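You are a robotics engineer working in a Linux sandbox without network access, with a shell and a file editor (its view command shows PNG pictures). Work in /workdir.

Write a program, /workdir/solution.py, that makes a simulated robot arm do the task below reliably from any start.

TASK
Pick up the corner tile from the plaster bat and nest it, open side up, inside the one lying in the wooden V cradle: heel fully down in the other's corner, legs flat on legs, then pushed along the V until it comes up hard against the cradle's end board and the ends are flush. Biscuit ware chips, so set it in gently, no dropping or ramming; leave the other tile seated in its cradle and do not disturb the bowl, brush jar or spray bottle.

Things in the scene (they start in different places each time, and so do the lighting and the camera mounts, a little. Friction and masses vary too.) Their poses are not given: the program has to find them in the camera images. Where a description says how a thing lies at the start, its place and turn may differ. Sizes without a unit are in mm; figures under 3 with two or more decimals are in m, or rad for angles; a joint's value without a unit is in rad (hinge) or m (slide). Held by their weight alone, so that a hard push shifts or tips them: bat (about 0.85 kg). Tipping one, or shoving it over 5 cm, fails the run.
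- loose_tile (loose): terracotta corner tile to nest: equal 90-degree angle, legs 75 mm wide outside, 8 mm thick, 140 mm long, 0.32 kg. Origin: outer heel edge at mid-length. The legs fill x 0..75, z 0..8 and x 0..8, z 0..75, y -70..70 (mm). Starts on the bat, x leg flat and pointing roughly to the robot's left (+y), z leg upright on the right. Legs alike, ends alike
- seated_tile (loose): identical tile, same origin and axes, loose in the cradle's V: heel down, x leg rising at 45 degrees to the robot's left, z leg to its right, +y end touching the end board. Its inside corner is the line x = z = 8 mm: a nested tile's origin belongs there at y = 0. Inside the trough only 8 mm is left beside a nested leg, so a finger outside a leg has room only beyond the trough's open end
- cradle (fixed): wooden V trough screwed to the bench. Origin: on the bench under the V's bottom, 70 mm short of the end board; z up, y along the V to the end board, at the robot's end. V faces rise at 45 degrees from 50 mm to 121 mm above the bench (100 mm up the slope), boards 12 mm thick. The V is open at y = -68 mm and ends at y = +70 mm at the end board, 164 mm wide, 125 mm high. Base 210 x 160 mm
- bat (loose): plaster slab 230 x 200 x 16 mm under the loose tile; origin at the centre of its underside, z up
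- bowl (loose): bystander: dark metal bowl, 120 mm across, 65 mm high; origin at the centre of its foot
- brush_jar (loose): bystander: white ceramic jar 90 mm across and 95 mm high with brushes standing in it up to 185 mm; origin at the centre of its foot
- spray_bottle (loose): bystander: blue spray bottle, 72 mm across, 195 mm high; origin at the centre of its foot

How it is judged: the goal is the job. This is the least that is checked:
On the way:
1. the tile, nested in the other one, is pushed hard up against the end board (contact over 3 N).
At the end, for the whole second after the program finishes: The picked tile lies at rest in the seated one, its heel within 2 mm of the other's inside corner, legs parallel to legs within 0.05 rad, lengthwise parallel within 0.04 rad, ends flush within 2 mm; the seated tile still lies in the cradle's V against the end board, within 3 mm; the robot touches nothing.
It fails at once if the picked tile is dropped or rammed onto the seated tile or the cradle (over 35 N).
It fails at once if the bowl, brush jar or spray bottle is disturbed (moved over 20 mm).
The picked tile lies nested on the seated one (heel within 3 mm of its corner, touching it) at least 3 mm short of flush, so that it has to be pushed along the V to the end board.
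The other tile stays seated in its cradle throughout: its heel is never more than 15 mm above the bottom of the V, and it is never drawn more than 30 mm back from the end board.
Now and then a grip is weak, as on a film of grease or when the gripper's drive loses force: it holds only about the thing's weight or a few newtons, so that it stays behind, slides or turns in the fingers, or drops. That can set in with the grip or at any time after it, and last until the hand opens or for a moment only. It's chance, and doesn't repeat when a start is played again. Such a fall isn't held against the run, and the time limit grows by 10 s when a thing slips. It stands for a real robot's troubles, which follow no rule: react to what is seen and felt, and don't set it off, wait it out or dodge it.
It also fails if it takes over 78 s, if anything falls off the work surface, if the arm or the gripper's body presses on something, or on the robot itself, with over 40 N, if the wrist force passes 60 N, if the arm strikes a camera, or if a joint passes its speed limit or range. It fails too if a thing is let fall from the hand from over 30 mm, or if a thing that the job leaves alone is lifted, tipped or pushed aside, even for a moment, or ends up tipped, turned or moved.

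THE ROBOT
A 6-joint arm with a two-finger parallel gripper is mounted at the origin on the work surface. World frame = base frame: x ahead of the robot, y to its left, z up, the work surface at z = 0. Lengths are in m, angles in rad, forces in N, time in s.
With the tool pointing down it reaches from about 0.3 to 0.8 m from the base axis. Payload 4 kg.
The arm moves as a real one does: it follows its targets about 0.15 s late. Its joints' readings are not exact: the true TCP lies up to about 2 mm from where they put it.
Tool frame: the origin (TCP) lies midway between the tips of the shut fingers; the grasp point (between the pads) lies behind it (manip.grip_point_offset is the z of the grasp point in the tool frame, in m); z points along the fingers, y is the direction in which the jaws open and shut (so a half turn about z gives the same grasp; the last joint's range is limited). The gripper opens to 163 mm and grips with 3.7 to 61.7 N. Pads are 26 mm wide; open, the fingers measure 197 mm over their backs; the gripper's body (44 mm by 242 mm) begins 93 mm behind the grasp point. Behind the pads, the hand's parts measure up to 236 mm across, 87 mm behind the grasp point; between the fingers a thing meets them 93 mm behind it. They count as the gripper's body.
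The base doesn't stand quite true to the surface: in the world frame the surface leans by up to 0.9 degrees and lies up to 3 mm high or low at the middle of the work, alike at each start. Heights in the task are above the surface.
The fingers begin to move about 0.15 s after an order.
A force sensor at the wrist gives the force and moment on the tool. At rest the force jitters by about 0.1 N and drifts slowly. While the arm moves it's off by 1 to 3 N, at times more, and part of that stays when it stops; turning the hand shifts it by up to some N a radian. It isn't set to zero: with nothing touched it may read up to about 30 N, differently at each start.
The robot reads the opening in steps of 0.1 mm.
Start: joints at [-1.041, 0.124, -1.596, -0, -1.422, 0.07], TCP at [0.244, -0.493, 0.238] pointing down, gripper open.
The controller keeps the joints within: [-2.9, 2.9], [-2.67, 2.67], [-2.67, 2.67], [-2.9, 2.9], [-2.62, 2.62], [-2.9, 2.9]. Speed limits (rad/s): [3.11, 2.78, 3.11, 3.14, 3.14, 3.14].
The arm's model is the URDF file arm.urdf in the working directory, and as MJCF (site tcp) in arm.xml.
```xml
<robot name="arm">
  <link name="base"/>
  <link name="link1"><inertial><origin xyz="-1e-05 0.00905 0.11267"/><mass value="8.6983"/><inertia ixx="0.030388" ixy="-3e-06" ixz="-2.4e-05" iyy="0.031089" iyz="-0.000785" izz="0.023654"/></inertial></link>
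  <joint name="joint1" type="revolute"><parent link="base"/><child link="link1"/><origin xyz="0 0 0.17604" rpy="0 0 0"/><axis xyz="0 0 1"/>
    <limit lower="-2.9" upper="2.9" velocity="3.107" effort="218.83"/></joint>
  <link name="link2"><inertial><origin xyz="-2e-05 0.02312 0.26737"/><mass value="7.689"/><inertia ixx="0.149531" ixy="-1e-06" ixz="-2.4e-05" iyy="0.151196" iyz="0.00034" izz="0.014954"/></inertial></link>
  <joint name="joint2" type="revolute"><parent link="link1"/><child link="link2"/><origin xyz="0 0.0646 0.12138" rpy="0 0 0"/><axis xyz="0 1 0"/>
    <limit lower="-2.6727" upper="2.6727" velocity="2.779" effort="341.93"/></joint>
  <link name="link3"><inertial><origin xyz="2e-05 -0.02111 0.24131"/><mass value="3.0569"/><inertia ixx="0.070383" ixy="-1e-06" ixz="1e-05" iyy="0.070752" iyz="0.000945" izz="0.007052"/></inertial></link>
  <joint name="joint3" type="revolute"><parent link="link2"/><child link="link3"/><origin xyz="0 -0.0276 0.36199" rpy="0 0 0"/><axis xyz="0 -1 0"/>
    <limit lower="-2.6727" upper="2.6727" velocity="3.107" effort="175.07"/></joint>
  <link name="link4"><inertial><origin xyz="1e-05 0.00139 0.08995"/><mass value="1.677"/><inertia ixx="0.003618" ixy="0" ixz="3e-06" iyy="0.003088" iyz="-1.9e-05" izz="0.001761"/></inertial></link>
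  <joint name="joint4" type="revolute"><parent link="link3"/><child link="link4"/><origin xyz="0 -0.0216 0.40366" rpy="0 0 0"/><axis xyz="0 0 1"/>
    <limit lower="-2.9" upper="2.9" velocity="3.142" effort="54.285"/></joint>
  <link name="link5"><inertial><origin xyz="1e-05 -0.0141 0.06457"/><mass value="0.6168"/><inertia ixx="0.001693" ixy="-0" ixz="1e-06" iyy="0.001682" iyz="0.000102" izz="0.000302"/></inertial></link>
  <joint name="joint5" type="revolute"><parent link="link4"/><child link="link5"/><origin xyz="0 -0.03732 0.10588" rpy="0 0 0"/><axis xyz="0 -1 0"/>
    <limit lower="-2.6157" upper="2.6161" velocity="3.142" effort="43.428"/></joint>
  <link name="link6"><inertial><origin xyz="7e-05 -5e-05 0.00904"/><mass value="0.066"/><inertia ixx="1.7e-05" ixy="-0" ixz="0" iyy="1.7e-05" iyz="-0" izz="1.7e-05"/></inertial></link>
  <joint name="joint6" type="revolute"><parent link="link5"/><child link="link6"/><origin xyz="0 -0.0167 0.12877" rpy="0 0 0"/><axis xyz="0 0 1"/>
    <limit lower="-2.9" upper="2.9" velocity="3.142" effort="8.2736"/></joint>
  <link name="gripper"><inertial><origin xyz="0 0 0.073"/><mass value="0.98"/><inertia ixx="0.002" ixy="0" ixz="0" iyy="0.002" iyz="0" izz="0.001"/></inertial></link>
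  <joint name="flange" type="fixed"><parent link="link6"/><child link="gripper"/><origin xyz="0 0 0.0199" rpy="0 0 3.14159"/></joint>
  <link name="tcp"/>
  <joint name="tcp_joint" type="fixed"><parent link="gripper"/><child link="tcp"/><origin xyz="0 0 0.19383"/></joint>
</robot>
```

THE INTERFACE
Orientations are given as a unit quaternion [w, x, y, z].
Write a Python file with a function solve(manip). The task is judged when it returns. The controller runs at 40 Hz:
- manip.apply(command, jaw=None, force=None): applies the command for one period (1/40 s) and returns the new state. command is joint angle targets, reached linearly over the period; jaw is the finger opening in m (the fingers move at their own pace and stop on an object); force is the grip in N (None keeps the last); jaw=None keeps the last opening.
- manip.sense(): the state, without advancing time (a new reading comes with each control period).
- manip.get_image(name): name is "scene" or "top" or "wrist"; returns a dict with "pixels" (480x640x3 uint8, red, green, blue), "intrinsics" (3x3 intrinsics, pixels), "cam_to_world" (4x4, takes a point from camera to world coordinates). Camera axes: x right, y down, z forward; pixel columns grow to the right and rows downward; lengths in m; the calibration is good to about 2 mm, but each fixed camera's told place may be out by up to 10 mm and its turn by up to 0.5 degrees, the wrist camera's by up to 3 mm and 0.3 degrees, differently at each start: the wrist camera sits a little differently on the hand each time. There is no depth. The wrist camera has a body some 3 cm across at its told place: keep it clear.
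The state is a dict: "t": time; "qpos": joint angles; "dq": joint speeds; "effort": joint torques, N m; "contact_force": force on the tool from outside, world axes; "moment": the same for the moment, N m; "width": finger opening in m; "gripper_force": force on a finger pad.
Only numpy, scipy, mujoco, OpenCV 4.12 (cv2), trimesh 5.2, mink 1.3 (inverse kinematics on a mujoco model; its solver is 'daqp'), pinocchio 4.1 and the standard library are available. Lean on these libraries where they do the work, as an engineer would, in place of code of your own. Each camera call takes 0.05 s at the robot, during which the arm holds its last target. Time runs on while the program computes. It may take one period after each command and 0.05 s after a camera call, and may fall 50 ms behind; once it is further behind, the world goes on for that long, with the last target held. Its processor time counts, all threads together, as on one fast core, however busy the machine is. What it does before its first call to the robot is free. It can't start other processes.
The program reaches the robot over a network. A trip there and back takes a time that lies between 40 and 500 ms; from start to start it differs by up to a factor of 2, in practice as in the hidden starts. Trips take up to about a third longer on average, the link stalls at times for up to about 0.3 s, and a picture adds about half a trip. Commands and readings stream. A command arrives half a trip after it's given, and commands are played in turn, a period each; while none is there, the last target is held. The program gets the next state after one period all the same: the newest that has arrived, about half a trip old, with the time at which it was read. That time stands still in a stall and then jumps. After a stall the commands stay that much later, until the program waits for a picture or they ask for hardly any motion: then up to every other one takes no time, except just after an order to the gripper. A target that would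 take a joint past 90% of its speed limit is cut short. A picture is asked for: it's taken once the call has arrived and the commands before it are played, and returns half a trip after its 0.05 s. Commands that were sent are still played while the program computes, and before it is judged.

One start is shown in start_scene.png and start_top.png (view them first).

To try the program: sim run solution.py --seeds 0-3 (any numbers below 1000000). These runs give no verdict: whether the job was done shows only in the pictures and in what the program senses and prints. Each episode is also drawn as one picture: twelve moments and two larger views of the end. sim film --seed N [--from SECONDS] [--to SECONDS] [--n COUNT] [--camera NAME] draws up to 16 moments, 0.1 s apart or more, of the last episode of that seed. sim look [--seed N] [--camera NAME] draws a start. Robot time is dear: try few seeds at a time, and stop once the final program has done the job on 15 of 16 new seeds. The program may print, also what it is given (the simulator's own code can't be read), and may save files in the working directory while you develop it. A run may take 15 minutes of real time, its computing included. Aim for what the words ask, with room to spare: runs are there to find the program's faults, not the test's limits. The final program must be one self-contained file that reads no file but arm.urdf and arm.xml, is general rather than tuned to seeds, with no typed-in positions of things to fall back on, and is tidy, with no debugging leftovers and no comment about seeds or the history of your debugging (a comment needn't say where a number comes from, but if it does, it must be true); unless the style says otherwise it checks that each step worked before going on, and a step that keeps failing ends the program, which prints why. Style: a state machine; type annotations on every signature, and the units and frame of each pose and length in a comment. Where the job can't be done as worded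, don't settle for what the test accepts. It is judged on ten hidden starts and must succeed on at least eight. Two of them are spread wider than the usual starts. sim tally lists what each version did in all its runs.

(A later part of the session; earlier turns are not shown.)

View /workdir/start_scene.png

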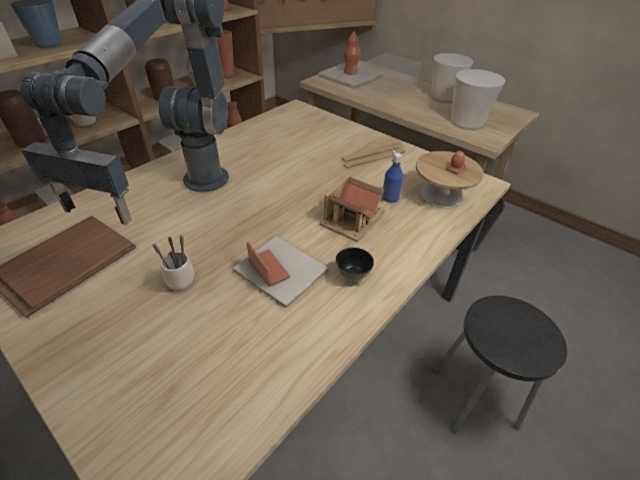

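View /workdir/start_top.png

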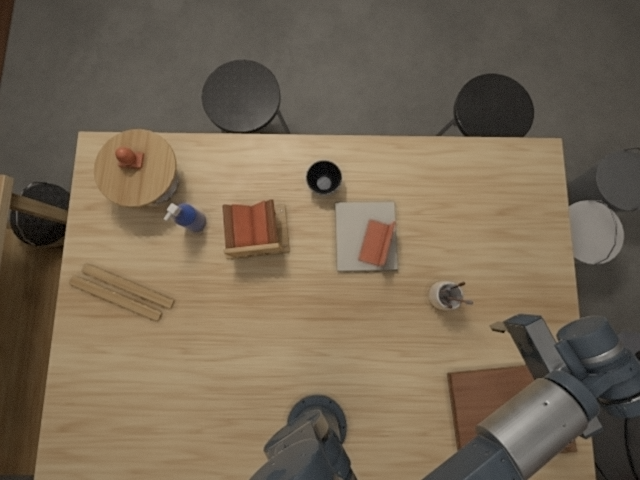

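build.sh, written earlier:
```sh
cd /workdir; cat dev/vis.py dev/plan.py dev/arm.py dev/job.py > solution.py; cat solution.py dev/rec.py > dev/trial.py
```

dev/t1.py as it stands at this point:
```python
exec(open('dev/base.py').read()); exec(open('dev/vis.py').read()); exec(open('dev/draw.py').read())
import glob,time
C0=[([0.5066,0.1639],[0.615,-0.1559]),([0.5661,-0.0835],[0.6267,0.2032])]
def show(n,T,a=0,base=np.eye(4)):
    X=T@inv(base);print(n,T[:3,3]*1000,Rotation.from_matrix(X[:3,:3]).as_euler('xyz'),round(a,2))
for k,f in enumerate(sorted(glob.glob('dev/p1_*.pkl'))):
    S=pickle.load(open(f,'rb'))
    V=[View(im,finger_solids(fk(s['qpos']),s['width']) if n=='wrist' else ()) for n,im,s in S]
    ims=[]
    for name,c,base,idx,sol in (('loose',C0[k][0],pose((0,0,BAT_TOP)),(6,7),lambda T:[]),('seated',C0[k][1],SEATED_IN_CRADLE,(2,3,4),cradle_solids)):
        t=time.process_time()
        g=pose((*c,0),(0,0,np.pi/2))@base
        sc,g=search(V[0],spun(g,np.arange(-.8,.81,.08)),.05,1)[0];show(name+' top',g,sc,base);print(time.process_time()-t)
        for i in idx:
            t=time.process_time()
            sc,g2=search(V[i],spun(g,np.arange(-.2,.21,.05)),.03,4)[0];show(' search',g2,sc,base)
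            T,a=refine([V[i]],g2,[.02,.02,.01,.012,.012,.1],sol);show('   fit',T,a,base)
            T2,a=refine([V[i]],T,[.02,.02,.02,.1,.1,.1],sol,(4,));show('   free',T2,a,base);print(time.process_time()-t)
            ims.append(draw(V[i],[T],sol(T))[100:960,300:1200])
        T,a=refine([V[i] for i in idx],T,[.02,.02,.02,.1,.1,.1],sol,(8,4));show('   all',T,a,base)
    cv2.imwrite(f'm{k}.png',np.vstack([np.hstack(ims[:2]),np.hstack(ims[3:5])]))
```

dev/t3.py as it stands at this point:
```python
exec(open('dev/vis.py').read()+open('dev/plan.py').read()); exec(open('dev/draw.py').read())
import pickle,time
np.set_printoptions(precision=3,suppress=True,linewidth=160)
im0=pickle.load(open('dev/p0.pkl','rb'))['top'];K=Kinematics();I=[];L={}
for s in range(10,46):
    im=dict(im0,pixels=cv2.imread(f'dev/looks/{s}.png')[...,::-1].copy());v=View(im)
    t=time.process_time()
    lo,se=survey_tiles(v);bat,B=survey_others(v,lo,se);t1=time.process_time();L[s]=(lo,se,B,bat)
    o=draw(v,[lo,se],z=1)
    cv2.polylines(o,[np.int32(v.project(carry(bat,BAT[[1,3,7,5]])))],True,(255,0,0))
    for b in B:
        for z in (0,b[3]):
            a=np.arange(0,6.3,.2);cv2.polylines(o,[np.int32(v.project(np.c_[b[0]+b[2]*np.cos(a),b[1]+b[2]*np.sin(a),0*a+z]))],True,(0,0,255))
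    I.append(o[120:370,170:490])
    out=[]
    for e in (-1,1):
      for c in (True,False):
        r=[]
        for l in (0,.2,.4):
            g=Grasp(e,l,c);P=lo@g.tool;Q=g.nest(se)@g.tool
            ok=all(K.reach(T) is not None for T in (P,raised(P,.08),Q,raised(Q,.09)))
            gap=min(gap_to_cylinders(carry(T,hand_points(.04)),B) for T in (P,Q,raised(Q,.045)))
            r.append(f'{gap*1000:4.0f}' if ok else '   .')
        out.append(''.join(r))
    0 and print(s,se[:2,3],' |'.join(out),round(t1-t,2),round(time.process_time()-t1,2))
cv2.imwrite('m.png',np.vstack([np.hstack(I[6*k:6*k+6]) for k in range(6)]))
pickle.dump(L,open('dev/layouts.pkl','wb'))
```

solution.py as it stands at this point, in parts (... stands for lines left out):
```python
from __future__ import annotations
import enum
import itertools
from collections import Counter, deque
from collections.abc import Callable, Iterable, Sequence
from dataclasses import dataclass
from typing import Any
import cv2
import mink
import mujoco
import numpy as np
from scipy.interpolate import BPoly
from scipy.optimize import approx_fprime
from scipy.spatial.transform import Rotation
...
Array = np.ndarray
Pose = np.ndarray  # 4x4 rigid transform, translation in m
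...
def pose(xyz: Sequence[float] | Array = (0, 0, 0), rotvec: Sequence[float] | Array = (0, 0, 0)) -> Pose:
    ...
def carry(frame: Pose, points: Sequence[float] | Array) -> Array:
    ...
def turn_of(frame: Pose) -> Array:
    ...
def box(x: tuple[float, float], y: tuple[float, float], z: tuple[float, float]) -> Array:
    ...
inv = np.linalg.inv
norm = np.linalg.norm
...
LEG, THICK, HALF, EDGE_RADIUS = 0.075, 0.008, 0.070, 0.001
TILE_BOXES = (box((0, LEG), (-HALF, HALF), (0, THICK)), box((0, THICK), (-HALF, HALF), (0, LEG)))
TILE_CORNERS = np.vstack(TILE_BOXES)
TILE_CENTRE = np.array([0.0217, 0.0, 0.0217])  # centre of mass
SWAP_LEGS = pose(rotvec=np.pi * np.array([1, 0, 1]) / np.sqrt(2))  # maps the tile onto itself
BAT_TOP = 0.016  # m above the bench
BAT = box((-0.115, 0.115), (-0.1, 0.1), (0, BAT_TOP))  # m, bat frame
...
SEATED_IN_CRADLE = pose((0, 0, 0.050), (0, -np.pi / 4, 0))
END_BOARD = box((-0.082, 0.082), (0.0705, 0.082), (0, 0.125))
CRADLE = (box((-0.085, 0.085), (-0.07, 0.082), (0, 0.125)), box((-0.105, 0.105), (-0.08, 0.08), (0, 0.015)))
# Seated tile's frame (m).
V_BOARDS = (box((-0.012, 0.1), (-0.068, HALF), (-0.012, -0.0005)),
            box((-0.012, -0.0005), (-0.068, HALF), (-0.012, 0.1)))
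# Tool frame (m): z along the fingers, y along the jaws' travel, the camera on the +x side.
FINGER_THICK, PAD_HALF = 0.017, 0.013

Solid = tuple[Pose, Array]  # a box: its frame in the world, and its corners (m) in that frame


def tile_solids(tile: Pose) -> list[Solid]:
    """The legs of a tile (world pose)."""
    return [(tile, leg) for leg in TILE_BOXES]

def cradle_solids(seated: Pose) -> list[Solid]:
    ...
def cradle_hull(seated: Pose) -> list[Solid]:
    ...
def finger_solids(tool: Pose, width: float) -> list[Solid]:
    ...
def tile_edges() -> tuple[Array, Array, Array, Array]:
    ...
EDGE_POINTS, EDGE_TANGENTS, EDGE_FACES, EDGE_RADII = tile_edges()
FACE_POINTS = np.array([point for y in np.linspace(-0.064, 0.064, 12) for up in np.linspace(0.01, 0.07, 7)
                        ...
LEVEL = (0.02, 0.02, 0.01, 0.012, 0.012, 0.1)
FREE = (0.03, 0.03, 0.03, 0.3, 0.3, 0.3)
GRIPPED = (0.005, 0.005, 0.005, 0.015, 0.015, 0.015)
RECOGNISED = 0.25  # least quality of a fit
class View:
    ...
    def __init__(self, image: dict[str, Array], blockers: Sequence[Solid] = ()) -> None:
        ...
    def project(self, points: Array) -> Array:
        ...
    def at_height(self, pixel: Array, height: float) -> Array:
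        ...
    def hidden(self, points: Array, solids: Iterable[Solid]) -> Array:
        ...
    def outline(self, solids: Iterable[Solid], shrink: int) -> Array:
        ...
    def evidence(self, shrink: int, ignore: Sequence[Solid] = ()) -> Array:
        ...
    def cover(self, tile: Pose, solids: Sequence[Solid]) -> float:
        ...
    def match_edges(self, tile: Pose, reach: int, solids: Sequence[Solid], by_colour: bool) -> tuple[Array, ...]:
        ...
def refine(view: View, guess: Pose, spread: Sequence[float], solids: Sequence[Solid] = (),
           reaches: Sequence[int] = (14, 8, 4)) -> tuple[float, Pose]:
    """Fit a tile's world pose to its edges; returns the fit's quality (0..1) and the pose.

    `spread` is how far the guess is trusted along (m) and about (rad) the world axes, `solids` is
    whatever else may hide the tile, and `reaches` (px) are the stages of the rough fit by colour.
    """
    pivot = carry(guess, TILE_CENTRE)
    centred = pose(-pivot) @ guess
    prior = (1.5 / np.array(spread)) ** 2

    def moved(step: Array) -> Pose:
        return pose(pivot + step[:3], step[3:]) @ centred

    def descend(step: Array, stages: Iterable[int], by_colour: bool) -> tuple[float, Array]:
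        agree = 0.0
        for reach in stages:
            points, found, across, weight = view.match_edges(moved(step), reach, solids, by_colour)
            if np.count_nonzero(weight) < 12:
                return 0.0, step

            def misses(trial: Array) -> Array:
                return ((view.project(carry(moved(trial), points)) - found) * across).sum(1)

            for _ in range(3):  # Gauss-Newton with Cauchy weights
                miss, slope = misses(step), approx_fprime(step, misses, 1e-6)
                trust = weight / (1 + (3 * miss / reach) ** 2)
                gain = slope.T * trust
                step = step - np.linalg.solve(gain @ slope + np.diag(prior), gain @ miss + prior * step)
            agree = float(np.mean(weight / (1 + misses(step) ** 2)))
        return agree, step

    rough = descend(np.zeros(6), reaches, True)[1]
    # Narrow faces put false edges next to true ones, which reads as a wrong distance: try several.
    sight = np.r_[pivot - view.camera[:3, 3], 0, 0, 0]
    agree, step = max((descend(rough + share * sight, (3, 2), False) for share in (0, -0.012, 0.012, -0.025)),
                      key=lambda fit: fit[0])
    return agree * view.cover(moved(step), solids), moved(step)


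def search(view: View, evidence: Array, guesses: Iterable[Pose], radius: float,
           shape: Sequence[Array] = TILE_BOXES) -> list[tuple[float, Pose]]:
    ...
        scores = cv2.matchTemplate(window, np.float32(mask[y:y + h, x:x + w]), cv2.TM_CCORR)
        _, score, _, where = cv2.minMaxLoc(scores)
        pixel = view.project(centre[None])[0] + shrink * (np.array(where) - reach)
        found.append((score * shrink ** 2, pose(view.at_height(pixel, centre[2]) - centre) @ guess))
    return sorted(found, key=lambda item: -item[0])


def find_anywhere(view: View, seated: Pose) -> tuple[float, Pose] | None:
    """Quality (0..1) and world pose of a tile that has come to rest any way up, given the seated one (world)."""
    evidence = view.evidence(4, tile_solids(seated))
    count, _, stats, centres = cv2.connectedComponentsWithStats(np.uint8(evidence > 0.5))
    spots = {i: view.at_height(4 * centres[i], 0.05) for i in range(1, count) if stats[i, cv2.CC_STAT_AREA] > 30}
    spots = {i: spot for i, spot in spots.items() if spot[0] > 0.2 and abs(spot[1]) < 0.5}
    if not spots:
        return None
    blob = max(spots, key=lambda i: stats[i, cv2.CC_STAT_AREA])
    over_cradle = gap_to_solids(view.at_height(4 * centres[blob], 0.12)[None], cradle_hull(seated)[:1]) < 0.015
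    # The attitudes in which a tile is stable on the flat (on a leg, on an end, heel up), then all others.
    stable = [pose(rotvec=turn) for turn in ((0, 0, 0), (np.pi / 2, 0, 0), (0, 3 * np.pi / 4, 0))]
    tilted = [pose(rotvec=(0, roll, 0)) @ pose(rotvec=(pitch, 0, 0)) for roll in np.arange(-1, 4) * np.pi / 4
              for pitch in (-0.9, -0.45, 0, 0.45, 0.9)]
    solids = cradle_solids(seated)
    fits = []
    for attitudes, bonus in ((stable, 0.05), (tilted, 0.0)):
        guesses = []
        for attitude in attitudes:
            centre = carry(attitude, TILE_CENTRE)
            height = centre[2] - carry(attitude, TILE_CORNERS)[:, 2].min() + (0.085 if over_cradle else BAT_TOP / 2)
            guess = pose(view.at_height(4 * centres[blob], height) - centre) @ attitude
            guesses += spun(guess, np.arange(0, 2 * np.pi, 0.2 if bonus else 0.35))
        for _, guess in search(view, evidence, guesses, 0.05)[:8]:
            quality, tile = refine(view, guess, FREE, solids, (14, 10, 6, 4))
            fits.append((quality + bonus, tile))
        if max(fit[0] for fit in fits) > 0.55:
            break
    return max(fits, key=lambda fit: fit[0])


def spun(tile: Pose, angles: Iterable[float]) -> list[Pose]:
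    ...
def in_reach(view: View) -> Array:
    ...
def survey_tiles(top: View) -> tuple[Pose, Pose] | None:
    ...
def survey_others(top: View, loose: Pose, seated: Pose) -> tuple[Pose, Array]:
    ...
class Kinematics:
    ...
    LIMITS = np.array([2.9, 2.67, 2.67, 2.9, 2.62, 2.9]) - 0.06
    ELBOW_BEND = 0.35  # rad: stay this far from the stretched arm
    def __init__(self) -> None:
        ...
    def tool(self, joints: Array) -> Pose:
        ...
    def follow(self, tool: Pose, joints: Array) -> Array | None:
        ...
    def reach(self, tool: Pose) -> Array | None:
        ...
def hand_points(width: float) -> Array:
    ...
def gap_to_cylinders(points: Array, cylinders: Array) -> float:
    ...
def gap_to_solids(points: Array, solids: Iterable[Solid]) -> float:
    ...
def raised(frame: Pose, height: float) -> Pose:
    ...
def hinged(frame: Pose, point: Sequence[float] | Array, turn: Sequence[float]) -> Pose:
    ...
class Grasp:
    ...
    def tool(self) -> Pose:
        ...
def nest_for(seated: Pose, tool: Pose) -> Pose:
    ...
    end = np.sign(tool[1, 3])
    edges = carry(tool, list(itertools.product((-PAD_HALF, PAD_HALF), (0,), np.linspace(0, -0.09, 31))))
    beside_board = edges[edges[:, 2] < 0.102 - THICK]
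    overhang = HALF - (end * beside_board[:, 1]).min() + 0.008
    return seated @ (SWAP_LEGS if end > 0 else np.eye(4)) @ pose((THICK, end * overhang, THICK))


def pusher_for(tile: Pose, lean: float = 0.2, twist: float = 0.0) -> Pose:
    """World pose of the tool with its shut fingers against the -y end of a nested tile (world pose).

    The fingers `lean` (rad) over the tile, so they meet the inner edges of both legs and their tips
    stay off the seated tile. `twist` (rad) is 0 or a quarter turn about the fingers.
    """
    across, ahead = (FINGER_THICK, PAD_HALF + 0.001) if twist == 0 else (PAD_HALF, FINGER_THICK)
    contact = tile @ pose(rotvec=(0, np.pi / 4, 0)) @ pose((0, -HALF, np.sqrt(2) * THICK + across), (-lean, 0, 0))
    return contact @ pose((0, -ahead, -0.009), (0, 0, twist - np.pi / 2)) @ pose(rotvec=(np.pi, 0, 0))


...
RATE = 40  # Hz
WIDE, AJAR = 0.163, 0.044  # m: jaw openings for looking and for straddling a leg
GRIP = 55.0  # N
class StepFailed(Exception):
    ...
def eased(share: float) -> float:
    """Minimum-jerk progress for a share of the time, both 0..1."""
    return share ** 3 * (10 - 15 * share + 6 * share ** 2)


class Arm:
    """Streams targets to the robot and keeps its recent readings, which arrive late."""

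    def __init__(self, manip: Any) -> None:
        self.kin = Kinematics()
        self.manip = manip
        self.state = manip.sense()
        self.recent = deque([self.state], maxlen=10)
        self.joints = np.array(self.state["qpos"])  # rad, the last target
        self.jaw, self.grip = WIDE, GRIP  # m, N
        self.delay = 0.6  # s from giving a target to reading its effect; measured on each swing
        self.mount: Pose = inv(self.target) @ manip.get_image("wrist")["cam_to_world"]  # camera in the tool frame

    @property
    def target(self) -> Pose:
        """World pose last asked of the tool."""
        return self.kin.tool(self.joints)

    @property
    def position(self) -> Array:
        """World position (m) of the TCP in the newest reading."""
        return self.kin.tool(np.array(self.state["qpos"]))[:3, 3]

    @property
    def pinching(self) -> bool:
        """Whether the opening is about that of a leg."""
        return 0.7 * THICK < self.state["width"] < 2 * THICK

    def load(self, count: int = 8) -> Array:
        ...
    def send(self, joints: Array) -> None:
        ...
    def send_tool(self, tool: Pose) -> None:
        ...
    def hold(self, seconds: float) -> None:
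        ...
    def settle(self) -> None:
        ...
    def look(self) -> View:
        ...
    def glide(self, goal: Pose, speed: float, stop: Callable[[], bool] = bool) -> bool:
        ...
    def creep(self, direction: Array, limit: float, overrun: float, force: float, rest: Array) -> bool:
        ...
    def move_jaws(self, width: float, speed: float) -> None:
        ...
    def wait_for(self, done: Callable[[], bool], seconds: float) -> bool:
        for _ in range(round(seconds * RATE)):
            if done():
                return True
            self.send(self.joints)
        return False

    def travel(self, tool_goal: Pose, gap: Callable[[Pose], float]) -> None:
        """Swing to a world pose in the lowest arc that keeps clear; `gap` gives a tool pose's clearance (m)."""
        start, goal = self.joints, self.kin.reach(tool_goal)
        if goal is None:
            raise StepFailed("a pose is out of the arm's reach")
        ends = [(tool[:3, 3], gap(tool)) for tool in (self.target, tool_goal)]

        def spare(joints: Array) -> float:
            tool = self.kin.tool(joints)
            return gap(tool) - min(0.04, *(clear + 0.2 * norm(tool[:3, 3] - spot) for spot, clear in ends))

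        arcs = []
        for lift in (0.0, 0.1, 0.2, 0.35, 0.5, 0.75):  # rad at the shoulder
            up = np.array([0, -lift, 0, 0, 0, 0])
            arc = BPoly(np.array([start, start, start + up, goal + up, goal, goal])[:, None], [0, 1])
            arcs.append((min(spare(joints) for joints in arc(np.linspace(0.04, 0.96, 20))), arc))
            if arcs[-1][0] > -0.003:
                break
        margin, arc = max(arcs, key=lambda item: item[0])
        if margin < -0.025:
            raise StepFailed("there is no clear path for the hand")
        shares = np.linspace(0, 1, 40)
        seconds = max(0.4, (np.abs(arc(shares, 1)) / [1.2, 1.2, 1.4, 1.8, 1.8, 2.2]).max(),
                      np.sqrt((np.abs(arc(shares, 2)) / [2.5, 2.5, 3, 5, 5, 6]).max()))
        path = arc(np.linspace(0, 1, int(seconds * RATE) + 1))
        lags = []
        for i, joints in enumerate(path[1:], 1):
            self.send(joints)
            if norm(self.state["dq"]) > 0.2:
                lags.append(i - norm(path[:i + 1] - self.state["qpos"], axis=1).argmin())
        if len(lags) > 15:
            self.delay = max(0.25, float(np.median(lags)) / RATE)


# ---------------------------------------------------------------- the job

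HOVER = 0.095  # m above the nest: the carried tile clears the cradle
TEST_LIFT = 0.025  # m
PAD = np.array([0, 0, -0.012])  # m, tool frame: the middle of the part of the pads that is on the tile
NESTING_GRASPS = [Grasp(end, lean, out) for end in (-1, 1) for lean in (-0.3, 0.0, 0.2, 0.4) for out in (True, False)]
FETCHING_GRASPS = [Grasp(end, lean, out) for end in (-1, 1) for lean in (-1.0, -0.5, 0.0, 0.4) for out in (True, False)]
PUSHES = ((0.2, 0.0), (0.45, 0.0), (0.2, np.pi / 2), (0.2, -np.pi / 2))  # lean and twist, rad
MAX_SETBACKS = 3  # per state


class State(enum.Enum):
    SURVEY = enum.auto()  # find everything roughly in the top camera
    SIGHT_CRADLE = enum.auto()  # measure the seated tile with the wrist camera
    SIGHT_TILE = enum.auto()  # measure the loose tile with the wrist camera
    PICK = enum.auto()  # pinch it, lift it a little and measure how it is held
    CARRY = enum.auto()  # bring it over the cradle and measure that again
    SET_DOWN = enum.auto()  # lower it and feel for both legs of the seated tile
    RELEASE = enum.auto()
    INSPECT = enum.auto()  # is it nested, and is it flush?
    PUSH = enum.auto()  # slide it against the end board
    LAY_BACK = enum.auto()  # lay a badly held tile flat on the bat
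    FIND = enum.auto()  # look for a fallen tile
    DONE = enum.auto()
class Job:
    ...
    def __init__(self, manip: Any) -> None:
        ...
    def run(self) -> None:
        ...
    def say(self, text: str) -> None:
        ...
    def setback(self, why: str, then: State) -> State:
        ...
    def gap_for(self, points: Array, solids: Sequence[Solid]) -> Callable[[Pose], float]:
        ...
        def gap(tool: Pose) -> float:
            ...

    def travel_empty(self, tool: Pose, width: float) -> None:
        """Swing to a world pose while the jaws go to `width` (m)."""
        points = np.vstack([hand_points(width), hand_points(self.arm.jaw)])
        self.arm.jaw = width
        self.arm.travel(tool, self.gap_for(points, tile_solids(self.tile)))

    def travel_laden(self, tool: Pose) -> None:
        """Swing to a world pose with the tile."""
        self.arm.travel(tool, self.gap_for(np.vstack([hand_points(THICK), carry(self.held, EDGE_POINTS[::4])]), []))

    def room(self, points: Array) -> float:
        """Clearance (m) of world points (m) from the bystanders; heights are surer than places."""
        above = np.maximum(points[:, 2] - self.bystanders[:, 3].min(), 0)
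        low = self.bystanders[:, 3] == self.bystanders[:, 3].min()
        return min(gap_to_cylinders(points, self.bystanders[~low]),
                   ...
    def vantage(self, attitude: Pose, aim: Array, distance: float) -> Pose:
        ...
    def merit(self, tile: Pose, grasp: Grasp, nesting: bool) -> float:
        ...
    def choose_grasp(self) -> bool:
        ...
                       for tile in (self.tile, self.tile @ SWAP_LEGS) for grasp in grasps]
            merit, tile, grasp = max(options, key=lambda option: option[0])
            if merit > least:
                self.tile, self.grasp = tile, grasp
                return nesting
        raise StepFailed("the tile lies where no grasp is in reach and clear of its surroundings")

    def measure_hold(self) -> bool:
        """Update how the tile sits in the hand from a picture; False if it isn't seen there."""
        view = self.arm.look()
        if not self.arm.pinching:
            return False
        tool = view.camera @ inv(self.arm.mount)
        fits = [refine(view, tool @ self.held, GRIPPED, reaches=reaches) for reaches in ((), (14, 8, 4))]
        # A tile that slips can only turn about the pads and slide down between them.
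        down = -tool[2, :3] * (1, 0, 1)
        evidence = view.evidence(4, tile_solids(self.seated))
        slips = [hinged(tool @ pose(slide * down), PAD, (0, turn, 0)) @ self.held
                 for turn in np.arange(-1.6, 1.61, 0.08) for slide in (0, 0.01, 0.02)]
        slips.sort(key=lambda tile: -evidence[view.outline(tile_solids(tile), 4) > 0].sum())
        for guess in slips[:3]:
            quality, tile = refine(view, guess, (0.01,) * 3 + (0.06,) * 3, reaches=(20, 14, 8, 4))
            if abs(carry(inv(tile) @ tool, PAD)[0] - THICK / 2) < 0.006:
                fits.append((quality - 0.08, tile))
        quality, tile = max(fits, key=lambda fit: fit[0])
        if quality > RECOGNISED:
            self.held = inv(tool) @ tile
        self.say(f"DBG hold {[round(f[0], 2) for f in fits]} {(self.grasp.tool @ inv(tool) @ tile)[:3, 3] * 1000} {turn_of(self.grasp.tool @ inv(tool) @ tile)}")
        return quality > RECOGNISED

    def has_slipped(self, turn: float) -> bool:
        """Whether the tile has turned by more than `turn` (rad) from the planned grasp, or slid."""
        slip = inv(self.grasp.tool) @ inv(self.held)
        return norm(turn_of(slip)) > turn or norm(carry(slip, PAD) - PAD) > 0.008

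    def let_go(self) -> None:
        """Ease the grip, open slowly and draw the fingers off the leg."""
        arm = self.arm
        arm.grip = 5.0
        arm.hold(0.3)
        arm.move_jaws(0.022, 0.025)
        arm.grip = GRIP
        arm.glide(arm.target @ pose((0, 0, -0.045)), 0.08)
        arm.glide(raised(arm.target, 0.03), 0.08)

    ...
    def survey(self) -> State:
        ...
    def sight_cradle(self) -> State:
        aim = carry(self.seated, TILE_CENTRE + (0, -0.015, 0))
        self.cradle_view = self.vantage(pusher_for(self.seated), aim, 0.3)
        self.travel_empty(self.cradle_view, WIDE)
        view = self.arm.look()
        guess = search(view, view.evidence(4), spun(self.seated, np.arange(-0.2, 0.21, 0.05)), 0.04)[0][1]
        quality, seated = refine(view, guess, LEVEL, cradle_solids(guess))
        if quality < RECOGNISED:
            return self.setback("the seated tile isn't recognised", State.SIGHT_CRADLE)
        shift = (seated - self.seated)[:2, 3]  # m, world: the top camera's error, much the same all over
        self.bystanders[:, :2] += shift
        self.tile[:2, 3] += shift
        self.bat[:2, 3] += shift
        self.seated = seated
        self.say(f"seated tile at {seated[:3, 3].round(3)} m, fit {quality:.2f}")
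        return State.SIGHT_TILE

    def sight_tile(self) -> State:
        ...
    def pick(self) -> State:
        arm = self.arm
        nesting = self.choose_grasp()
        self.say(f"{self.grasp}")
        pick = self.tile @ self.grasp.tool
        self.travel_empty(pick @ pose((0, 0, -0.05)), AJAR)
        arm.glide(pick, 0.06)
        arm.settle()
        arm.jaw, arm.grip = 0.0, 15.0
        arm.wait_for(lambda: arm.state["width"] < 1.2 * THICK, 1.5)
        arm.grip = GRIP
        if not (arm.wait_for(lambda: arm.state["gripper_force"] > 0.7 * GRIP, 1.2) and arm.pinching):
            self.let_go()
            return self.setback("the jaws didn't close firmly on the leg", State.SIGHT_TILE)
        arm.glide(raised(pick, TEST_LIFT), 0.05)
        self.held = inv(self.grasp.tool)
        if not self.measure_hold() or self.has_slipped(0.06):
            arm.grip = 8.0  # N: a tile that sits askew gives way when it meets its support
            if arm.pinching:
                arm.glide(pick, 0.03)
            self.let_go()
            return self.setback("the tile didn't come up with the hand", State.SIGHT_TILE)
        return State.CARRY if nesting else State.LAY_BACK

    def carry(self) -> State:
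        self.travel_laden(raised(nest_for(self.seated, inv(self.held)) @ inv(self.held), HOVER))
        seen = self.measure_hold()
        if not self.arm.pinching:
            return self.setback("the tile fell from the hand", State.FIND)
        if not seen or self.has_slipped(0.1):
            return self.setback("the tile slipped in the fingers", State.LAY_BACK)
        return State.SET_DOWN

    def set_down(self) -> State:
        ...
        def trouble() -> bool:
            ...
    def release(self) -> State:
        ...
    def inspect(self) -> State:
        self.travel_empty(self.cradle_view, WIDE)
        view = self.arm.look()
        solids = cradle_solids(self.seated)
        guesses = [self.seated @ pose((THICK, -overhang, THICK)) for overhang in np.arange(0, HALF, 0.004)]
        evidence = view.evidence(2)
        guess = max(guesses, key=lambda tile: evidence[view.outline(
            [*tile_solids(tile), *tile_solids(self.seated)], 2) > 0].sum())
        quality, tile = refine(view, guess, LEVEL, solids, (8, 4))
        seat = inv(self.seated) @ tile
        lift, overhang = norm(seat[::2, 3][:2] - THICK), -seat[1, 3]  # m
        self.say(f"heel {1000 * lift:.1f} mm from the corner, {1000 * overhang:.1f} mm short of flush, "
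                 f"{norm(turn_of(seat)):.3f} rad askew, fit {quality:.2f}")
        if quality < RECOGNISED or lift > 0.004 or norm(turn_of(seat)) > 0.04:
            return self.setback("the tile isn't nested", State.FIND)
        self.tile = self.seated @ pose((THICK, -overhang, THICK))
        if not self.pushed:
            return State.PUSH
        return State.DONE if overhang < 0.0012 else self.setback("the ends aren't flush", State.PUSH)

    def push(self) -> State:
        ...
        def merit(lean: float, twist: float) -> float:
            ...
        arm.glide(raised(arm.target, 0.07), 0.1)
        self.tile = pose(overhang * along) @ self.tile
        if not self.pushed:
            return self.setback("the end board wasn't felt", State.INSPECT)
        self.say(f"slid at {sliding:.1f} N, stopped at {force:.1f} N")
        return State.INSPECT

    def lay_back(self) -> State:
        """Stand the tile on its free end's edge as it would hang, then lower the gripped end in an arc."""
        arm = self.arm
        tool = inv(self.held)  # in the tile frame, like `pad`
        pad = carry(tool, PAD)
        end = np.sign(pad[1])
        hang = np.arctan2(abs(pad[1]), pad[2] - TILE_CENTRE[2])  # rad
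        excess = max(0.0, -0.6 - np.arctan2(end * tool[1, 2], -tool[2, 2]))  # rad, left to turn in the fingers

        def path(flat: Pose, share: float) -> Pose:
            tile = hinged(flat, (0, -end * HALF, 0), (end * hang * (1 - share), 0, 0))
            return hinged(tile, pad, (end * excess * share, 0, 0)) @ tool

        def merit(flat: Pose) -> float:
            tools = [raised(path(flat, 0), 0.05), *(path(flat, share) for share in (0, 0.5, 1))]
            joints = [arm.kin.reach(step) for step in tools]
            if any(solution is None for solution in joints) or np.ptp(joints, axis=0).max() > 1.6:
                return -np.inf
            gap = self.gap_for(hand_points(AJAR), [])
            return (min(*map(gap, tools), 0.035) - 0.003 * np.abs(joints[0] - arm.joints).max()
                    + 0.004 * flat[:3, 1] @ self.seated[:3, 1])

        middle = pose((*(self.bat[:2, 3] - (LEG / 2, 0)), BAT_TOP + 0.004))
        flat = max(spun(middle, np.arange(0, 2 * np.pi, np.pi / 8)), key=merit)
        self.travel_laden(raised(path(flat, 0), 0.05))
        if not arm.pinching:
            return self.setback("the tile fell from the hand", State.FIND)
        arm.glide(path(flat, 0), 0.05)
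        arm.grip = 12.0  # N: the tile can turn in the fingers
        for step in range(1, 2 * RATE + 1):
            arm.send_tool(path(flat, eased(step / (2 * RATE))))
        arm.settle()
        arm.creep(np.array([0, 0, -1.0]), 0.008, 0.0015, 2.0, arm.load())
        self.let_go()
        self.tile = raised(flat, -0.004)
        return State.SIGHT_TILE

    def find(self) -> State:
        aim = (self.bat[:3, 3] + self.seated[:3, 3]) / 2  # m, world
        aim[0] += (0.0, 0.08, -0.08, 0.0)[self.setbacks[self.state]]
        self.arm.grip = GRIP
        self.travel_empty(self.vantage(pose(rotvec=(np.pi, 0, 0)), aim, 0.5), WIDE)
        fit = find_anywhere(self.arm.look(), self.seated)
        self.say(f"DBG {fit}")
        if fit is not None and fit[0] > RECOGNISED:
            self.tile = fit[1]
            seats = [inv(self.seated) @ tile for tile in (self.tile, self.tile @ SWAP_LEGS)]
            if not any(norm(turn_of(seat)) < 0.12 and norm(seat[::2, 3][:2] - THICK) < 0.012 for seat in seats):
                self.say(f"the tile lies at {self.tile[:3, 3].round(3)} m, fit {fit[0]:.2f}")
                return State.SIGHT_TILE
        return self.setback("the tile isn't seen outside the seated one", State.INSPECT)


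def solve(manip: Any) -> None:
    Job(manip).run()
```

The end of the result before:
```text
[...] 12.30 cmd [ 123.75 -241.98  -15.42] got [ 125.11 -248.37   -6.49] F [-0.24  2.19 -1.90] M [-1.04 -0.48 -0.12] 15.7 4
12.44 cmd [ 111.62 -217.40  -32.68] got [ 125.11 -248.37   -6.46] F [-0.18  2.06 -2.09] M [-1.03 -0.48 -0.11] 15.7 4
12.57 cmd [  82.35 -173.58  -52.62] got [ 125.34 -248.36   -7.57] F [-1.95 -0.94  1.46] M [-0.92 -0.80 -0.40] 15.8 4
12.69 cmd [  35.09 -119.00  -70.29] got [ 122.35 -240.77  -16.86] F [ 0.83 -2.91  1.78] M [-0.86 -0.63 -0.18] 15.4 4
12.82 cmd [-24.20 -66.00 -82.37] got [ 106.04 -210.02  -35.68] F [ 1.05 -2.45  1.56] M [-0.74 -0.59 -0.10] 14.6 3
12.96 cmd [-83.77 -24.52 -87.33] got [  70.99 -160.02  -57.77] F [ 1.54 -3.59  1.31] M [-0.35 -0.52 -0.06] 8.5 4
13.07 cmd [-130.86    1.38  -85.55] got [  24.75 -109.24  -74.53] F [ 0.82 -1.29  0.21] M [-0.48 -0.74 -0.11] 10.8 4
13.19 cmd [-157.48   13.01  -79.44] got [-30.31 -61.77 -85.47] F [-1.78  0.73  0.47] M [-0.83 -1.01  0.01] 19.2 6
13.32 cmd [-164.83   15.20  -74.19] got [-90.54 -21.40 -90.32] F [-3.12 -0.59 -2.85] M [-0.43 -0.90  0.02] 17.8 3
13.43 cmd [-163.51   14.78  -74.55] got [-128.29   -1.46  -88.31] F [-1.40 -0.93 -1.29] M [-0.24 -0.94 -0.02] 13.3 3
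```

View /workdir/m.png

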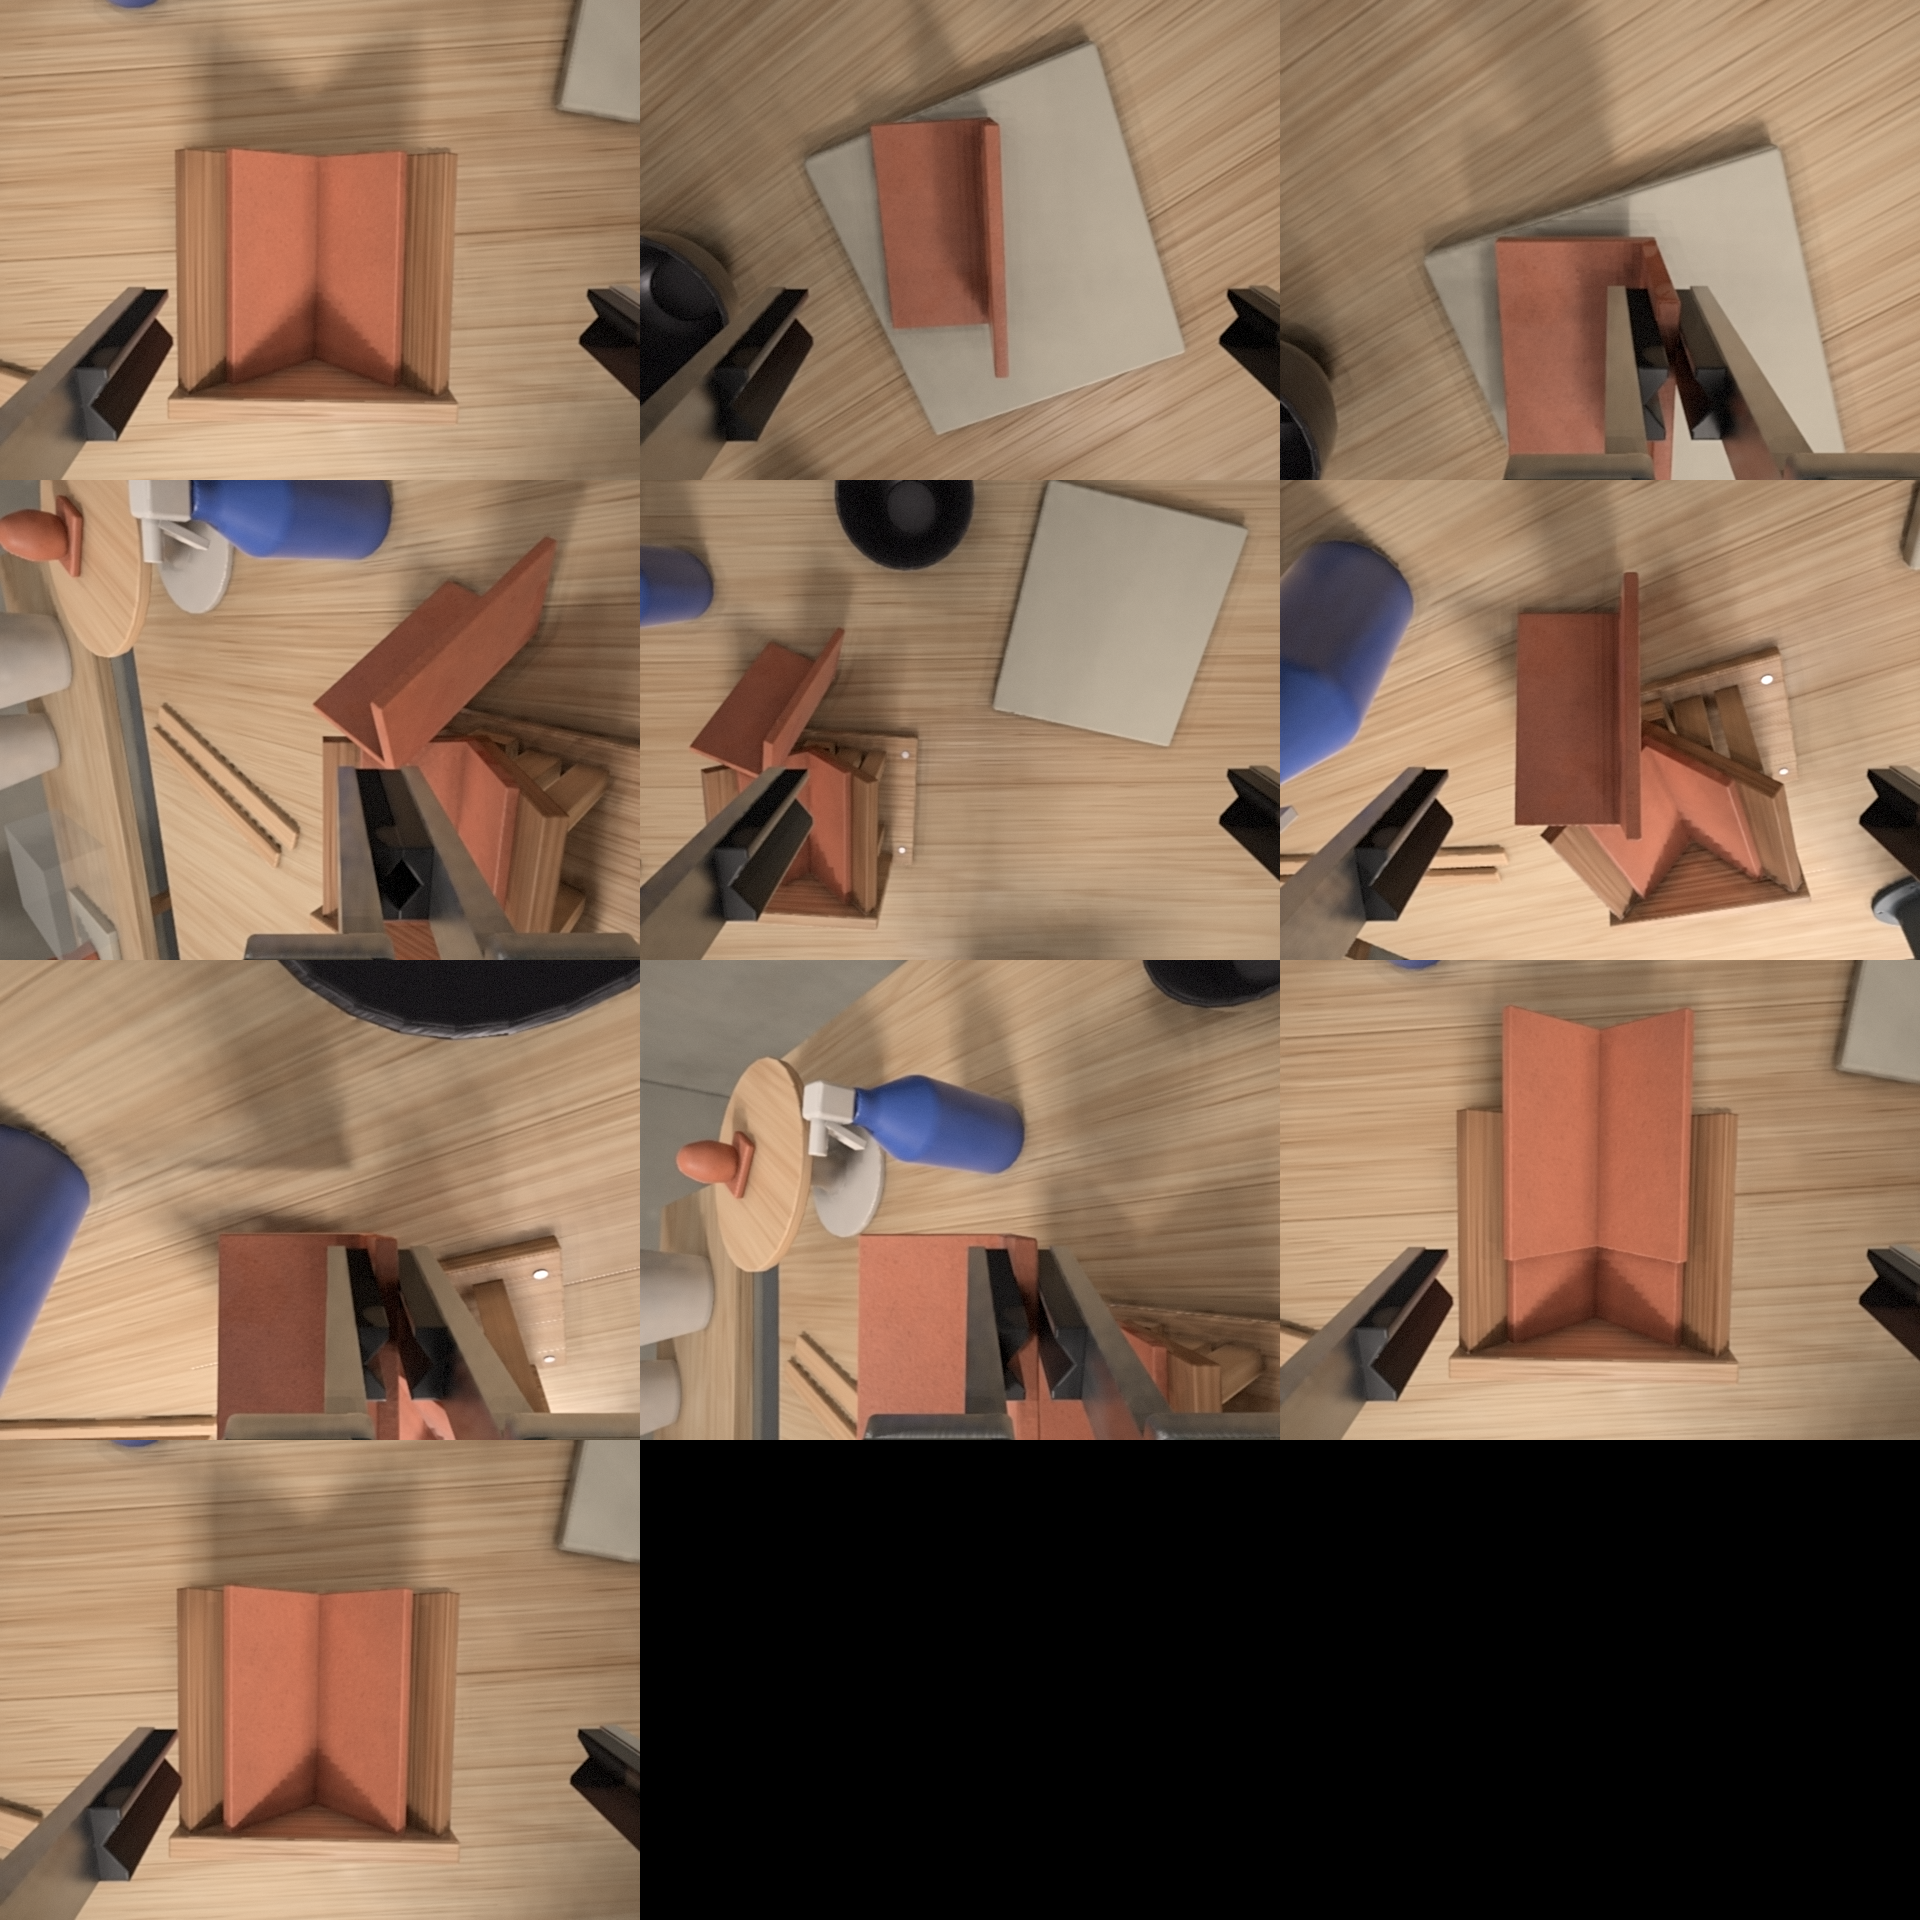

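```bash
cd /workdir; python - <<'E'
s=open('dev/arm.py').read()
s=s.replace('''    @property
    def pinching(self) -> bool:
        """Whether the opening is about that of a leg."""
        return 0.7 * THICK < self.state["width"] < 2 * THICK
''','''    @property
    def holding(self) -> bool:
        """Whether anything keeps the jaws from shutting."""
        return self.state["width"] > 0.002

    @property
    def pinching(self) -> bool:
        """Whether the pads lie flat on a leg."""
        return abs(self.state["width"] - THICK) < 0.0015
''')
s=s.replace("gap: Callable[[Pose], float]) -> None:\n        \"\"\"Swing to a world pose in the lowest arc that keeps clear; `gap` gives a tool pose's clearance (m).\"\"\"","gap: Callable[[Pose], float], pace: float = 1.0) -> None:\n        \"\"\"Swing to a world pose in the lowest arc that keeps clear; `gap` gives a tool pose's clearance (m).\"\"\"")
s=s.replace("int(seconds * RATE) + 1))","int(seconds / pace * RATE) + 1))")
open('dev/arm.py','w').write(s)

s=open('dev/vis.py').read()
s=s.replace("def find_anywhere(",'''def find_nested(view: View, seated: Pose) -> tuple[float, Pose]:
    """Quality (0..1) and world pose of the uppermost tile lying along the V, given the seated one (world)."""
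    evidence = view.evidence(2)
    guesses = [seated @ pose((THICK, -overhang, THICK)) for overhang in np.arange(0, HALF, 0.004)]
    guess = max(guesses, key=lambda tile: evidence[view.outline(tile_solids(tile) + tile_solids(seated), 2) > 0].sum())
    return refine(view, guess, LEVEL, cradle_solids(seated), (8, 4))


def find_anywhere(''').replace("-> tuple[float, Pose] | None:\n    \"\"\"Quality (0..1) and world pose of a tile that has","-> tuple[float, Pose]:\n    \"\"\"Quality (0..1) and world pose of a tile that has").replace("    if not spots:\n        return None","    if not spots:\n        return 0.0, np.eye(4)")
s=s.replace("    return max(fits, key=lambda fit: fit[0])\n\n\ndef spun","    return max(fits, key=lambda fit: fit[0])\n\n\ndef spun").replace("    fits = []\n    for attitudes","    fits = [(0.0, np.eye(4))]\n    for attitudes")
open('dev/vis.py','w').write(s)

s=open('dev/plan.py').read()
s=s.replace("def pusher_for(",'''def misfit(seated: Pose, tile: Pose) -> tuple[float, float, float]:
    """A tile's heel from the seated one's corner (m), its overhang (m) and its skew (rad), from world poses."""
    seat = min((inv(seated) @ same for same in (tile, tile @ SWAP_LEGS)), key=lambda seat: norm(turn_of(seat)))
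    return float(norm(seat[(0, 2), 3] - THICK)), float(-seat[1, 3]), float(norm(turn_of(seat)))


def pusher_for(''')
open('dev/plan.py','w').write(s)

s=open('dev/job.py').read()
s=s.replace("""        if not self.arm.pinching:
            return False
        tool = view""","""        if not self.arm.holding:
            return False
        tool = view""")
s=s.replace("(0.01,) * 3 + (0.06,) * 3, reaches","FREE, reaches").replace("THICK / 2) < 0.006","THICK / 2) < 0.008")
s=s.replace("return norm(turn_of(slip)) > turn or norm(carry(slip, PAD) - PAD) > 0.008","return not self.arm.pinching or norm(turn_of(slip)) > turn or norm(carry(slip, PAD) - PAD) > 0.008").replace("from the planned grasp, or slid.","from the planned grasp, slid, or parted the jaws.")
s=s.replace("arm.move_jaws(0.022, 0.025)",'arm.move_jaws(arm.state["width"] + 0.014, 0.025)')
s=s.replace("            if arm.pinching:\n                arm.glide(pick, 0.03)","            if arm.holding:\n                arm.glide(pick, 0.03)")
s=s.replace("""        if not self.arm.pinching:
            return self.setback("the tile fell""","""        if not self.arm.holding:
            return self.setback("the tile fell""")
a=s.index("        view = self.arm.look()\n        solids = cradle_solids(self.seated)\n");b=s.index("        self.tile = self.seated @ pose((THICK, -overhang")
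s=s[:a]+'''        quality, tile = find_nested(self.arm.look(), self.seated)
        lift, overhang, skew = misfit(self.seated, tile)  # m, m, rad
        self.say(f"heel {1000 * lift:.1f} mm from the corner, {1000 * overhang:.1f} mm short of flush, "
                 f"{skew:.3f} rad askew, fit {quality:.2f}")
        if quality < RECOGNISED or lift > 0.004 or skew > 0.04:
            return self.setback("the tile isn't nested", State.FIND)
'''+s[b:]
a=s.index("    def lay_back(");b=s.index("def solve(")
s=s[:a]+'''    def lay_back(self) -> State:
        arm = self.arm
        # The tile may be dangling: move slowly, with room for it to swing, and look again over the bat.
        swings = [hinged(np.eye(4), PAD, (0, turn, 0)) @ self.held for turn in (-1.0, -0.5, 0, 0.5, 1.0)]
        points = np.vstack([hand_points(AJAR), *(carry(swing, EDGE_POINTS[::8]) for swing in swings)])
        upright = Grasp(self.grasp.end, 0.0, self.grasp.camera_out).tool
        flat = self.spot_on_bat(lambda spot: [raised(spot @ upright, height) for height in (0.13, 0)])
        arm.travel(raised(flat @ upright, 0.13), self.gap_for(points, []), pace=0.6)
        if not self.measure_hold():
            self.held = inv(hinged(upright, PAD, (0, -1.0 if self.grasp.camera_out else 1.0, 0)))
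        if not arm.holding:
            return self.setback("the tile fell from the hand", State.FIND)
        flat = self.spot_on_bat(lambda spot: [laying(spot, self.held, share) for share in (0, 0.5, 1)])
        self.travel_laden(raised(laying(flat, self.held, 0), 0.015), pace=0.6)
        arm.glide(laying(flat, self.held, 0), 0.03)
        arm.grip = 12.0  # N: the tile can turn in the fingers
        for step in range(1, 2 * RATE + 1):
            arm.send_tool(laying(flat, self.held, eased(step / (2 * RATE))))
        arm.settle()
        arm.creep(np.array([0, 0, -1.0]), 0.008, 0.0015, 2.0, arm.load())
        self.let_go()
        self.tile = raised(flat, BAT_TOP - flat[2, 3])
        return State.SIGHT_TILE

    def find(self) -> State:
        arm = self.arm
        aim = (self.bat[:3, 3] + self.seated[:3, 3]) / 2  # m, world
        aim[:2] += ((0.03, 0), (0.1, 0.1), (0.1, -0.1), (-0.08, 0))[self.setbacks[self.state]]
        self.travel_empty(self.vantage(pose(rotvec=(np.pi, 0, 0)), aim, 0.5), arm.jaw)
        arm.move_jaws(WIDE, 1.0)
        view = arm.look()
        quality, tile = find_anywhere(view, self.seated)
        nested_quality, nested = find_nested(view, self.seated)
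        self.say(f"DBG {quality} {nested_quality} {misfit(self.seated, nested)} {tile}")
        lift, _, skew = misfit(self.seated, tile if quality > nested_quality else nested)
        if max(quality, nested_quality) > RECOGNISED and lift < 0.007 and skew < 0.06:
            return State.INSPECT
        if quality < RECOGNISED or misfit(self.seated, tile)[::2] < (0.014, 0.06):
            return self.setback("the tile isn't to be seen", State.FIND)
        self.tile = tile
        self.say(f"the tile lies at {tile[:3, 3].round(3)} m, fit {quality:.2f}")
        return State.SIGHT_TILE


'''.replace(" or misfit(self.seated, tile)[::2] < (0.014, 0.06)","")+s[b:]
s=s.replace('''    def travel_laden(self, tool: Pose) -> None:
        """Swing to a world pose with the tile."""
        self.arm.travel(tool, self.gap_for(np.vstack([hand_points(THICK), carry(self.held, EDGE_POINTS[::4])]), []))
''','''    def travel_laden(self, tool: Pose, pace: float = 1.0) -> None:
        """Swing to a world pose with the tile."""
        points = np.vstack([hand_points(THICK), carry(self.held, EDGE_POINTS[::4])])
        self.arm.travel(tool, self.gap_for(points, []), pace)
''')
s=s.replace("    def measure_hold(",'''    def spot_on_bat(self, tools_for: Callable[[Pose], list[Pose]]) -> Pose:
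        """World pose of the tile just above the middle of the bat, turned to suit the tool poses (world) it needs."""
        gap = self.gap_for(hand_points(AJAR), [])

        def merit(flat: Pose) -> float:
            tools = tools_for(flat)
            joints = [self.arm.kin.reach(tool) for tool in (*tools, raised(tools[0], 0.015))]
            if any(solution is None for solution in joints) or np.ptp(joints, axis=0).max() > 1.6:
                return -np.inf
            return min(*map(gap, tools), 0.03) - 0.006 * np.abs(joints[0] - self.arm.joints).max()

        middle = pose((*(self.bat[:2, 3] - TILE_CENTRE[:2]), BAT_TOP + 0.003))
        return max(spun(middle, np.arange(0, 2 * np.pi, np.pi / 8)), key=merit)

    def measure_hold(''')
s=s.replace('PAD = np.array([0, 0, -0.012])  # m, tool frame: the middle of the part of the pads that is on the tile\n','')
open('dev/job.py','w').write(s)
s=open('dev/vis.py').read()
s=s.replace("FINGER_THICK, PAD_HALF = 0.017, 0.013\n","FINGER_THICK, PAD_HALF = 0.017, 0.013\nPAD = np.array([0, 0, -0.012])  # the middle of the part of the pads that is on the tile\n")
open('dev/vis.py','w').write(s)
s=open('dev/plan.py').read()
s=s.replace("def misfit(",'''def laying(flat: Pose, held: Pose, share: float) -> Pose:
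    """World pose of the tool while it lays the tile (`held`: tool frame) down to `flat` (world).

    At `share` 0 the tile stands on its free end at the angle it would hang at; it is then lowered about
    that end. What the hand can't turn without coming near the bench is left to turn in the fingers.
    """
    tool = inv(held)  # tile frame, like `pad` (m)
    pad = carry(tool, PAD)
    end = np.sign(pad[1])
    hang = np.arctan2(abs(pad[1]), pad[2] - TILE_CENTRE[2])
    excess = max(0.0, -0.6 - np.arctan2(end * tool[1, 2], -tool[2, 2]))
    tile = hinged(flat, (0, -end * HALF, 0), (end * hang * (1 - share), 0, 0))
    return hinged(tile, pad, (end * excess * share, 0, 0)) @ tool


def misfit(''')
open('dev/plan.py','w').write(s)
E
sh dev/build.sh; python - <<'E'
exec(open('/workdir/solution.py').read())
for e in (-1,1):
  for o in (True,False):
    u=Grasp(e,0,o).tool;h=inv(hinged(u,PAD,(0,-1.0 if o else 1.0,0)));print(carry(h,TILE_CENTRE).round(3),[laying(np.eye(4),h,s)[:3,2].round(2) for s in (0,1)])
E
```

```text
[ 0.002 -0.018  0.051] [array([ 0.  ,  0.03, -1.  ]), array([ 0.  ,  0.56, -0.83])]
[-0.002  0.018  0.051] [array([ 0.  ,  0.03, -1.  ]), array([ 0.  ,  0.56, -0.83])]
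[0.002 0.018 0.051] [array([ 0.  , -0.03, -1.  ]), array([ 0.  , -0.56, -0.83])]
[-0.002 -0.018  0.051] [array([ 0.  , -0.03, -1.  ]), array([ 0.  , -0.56, -0.83])]
```

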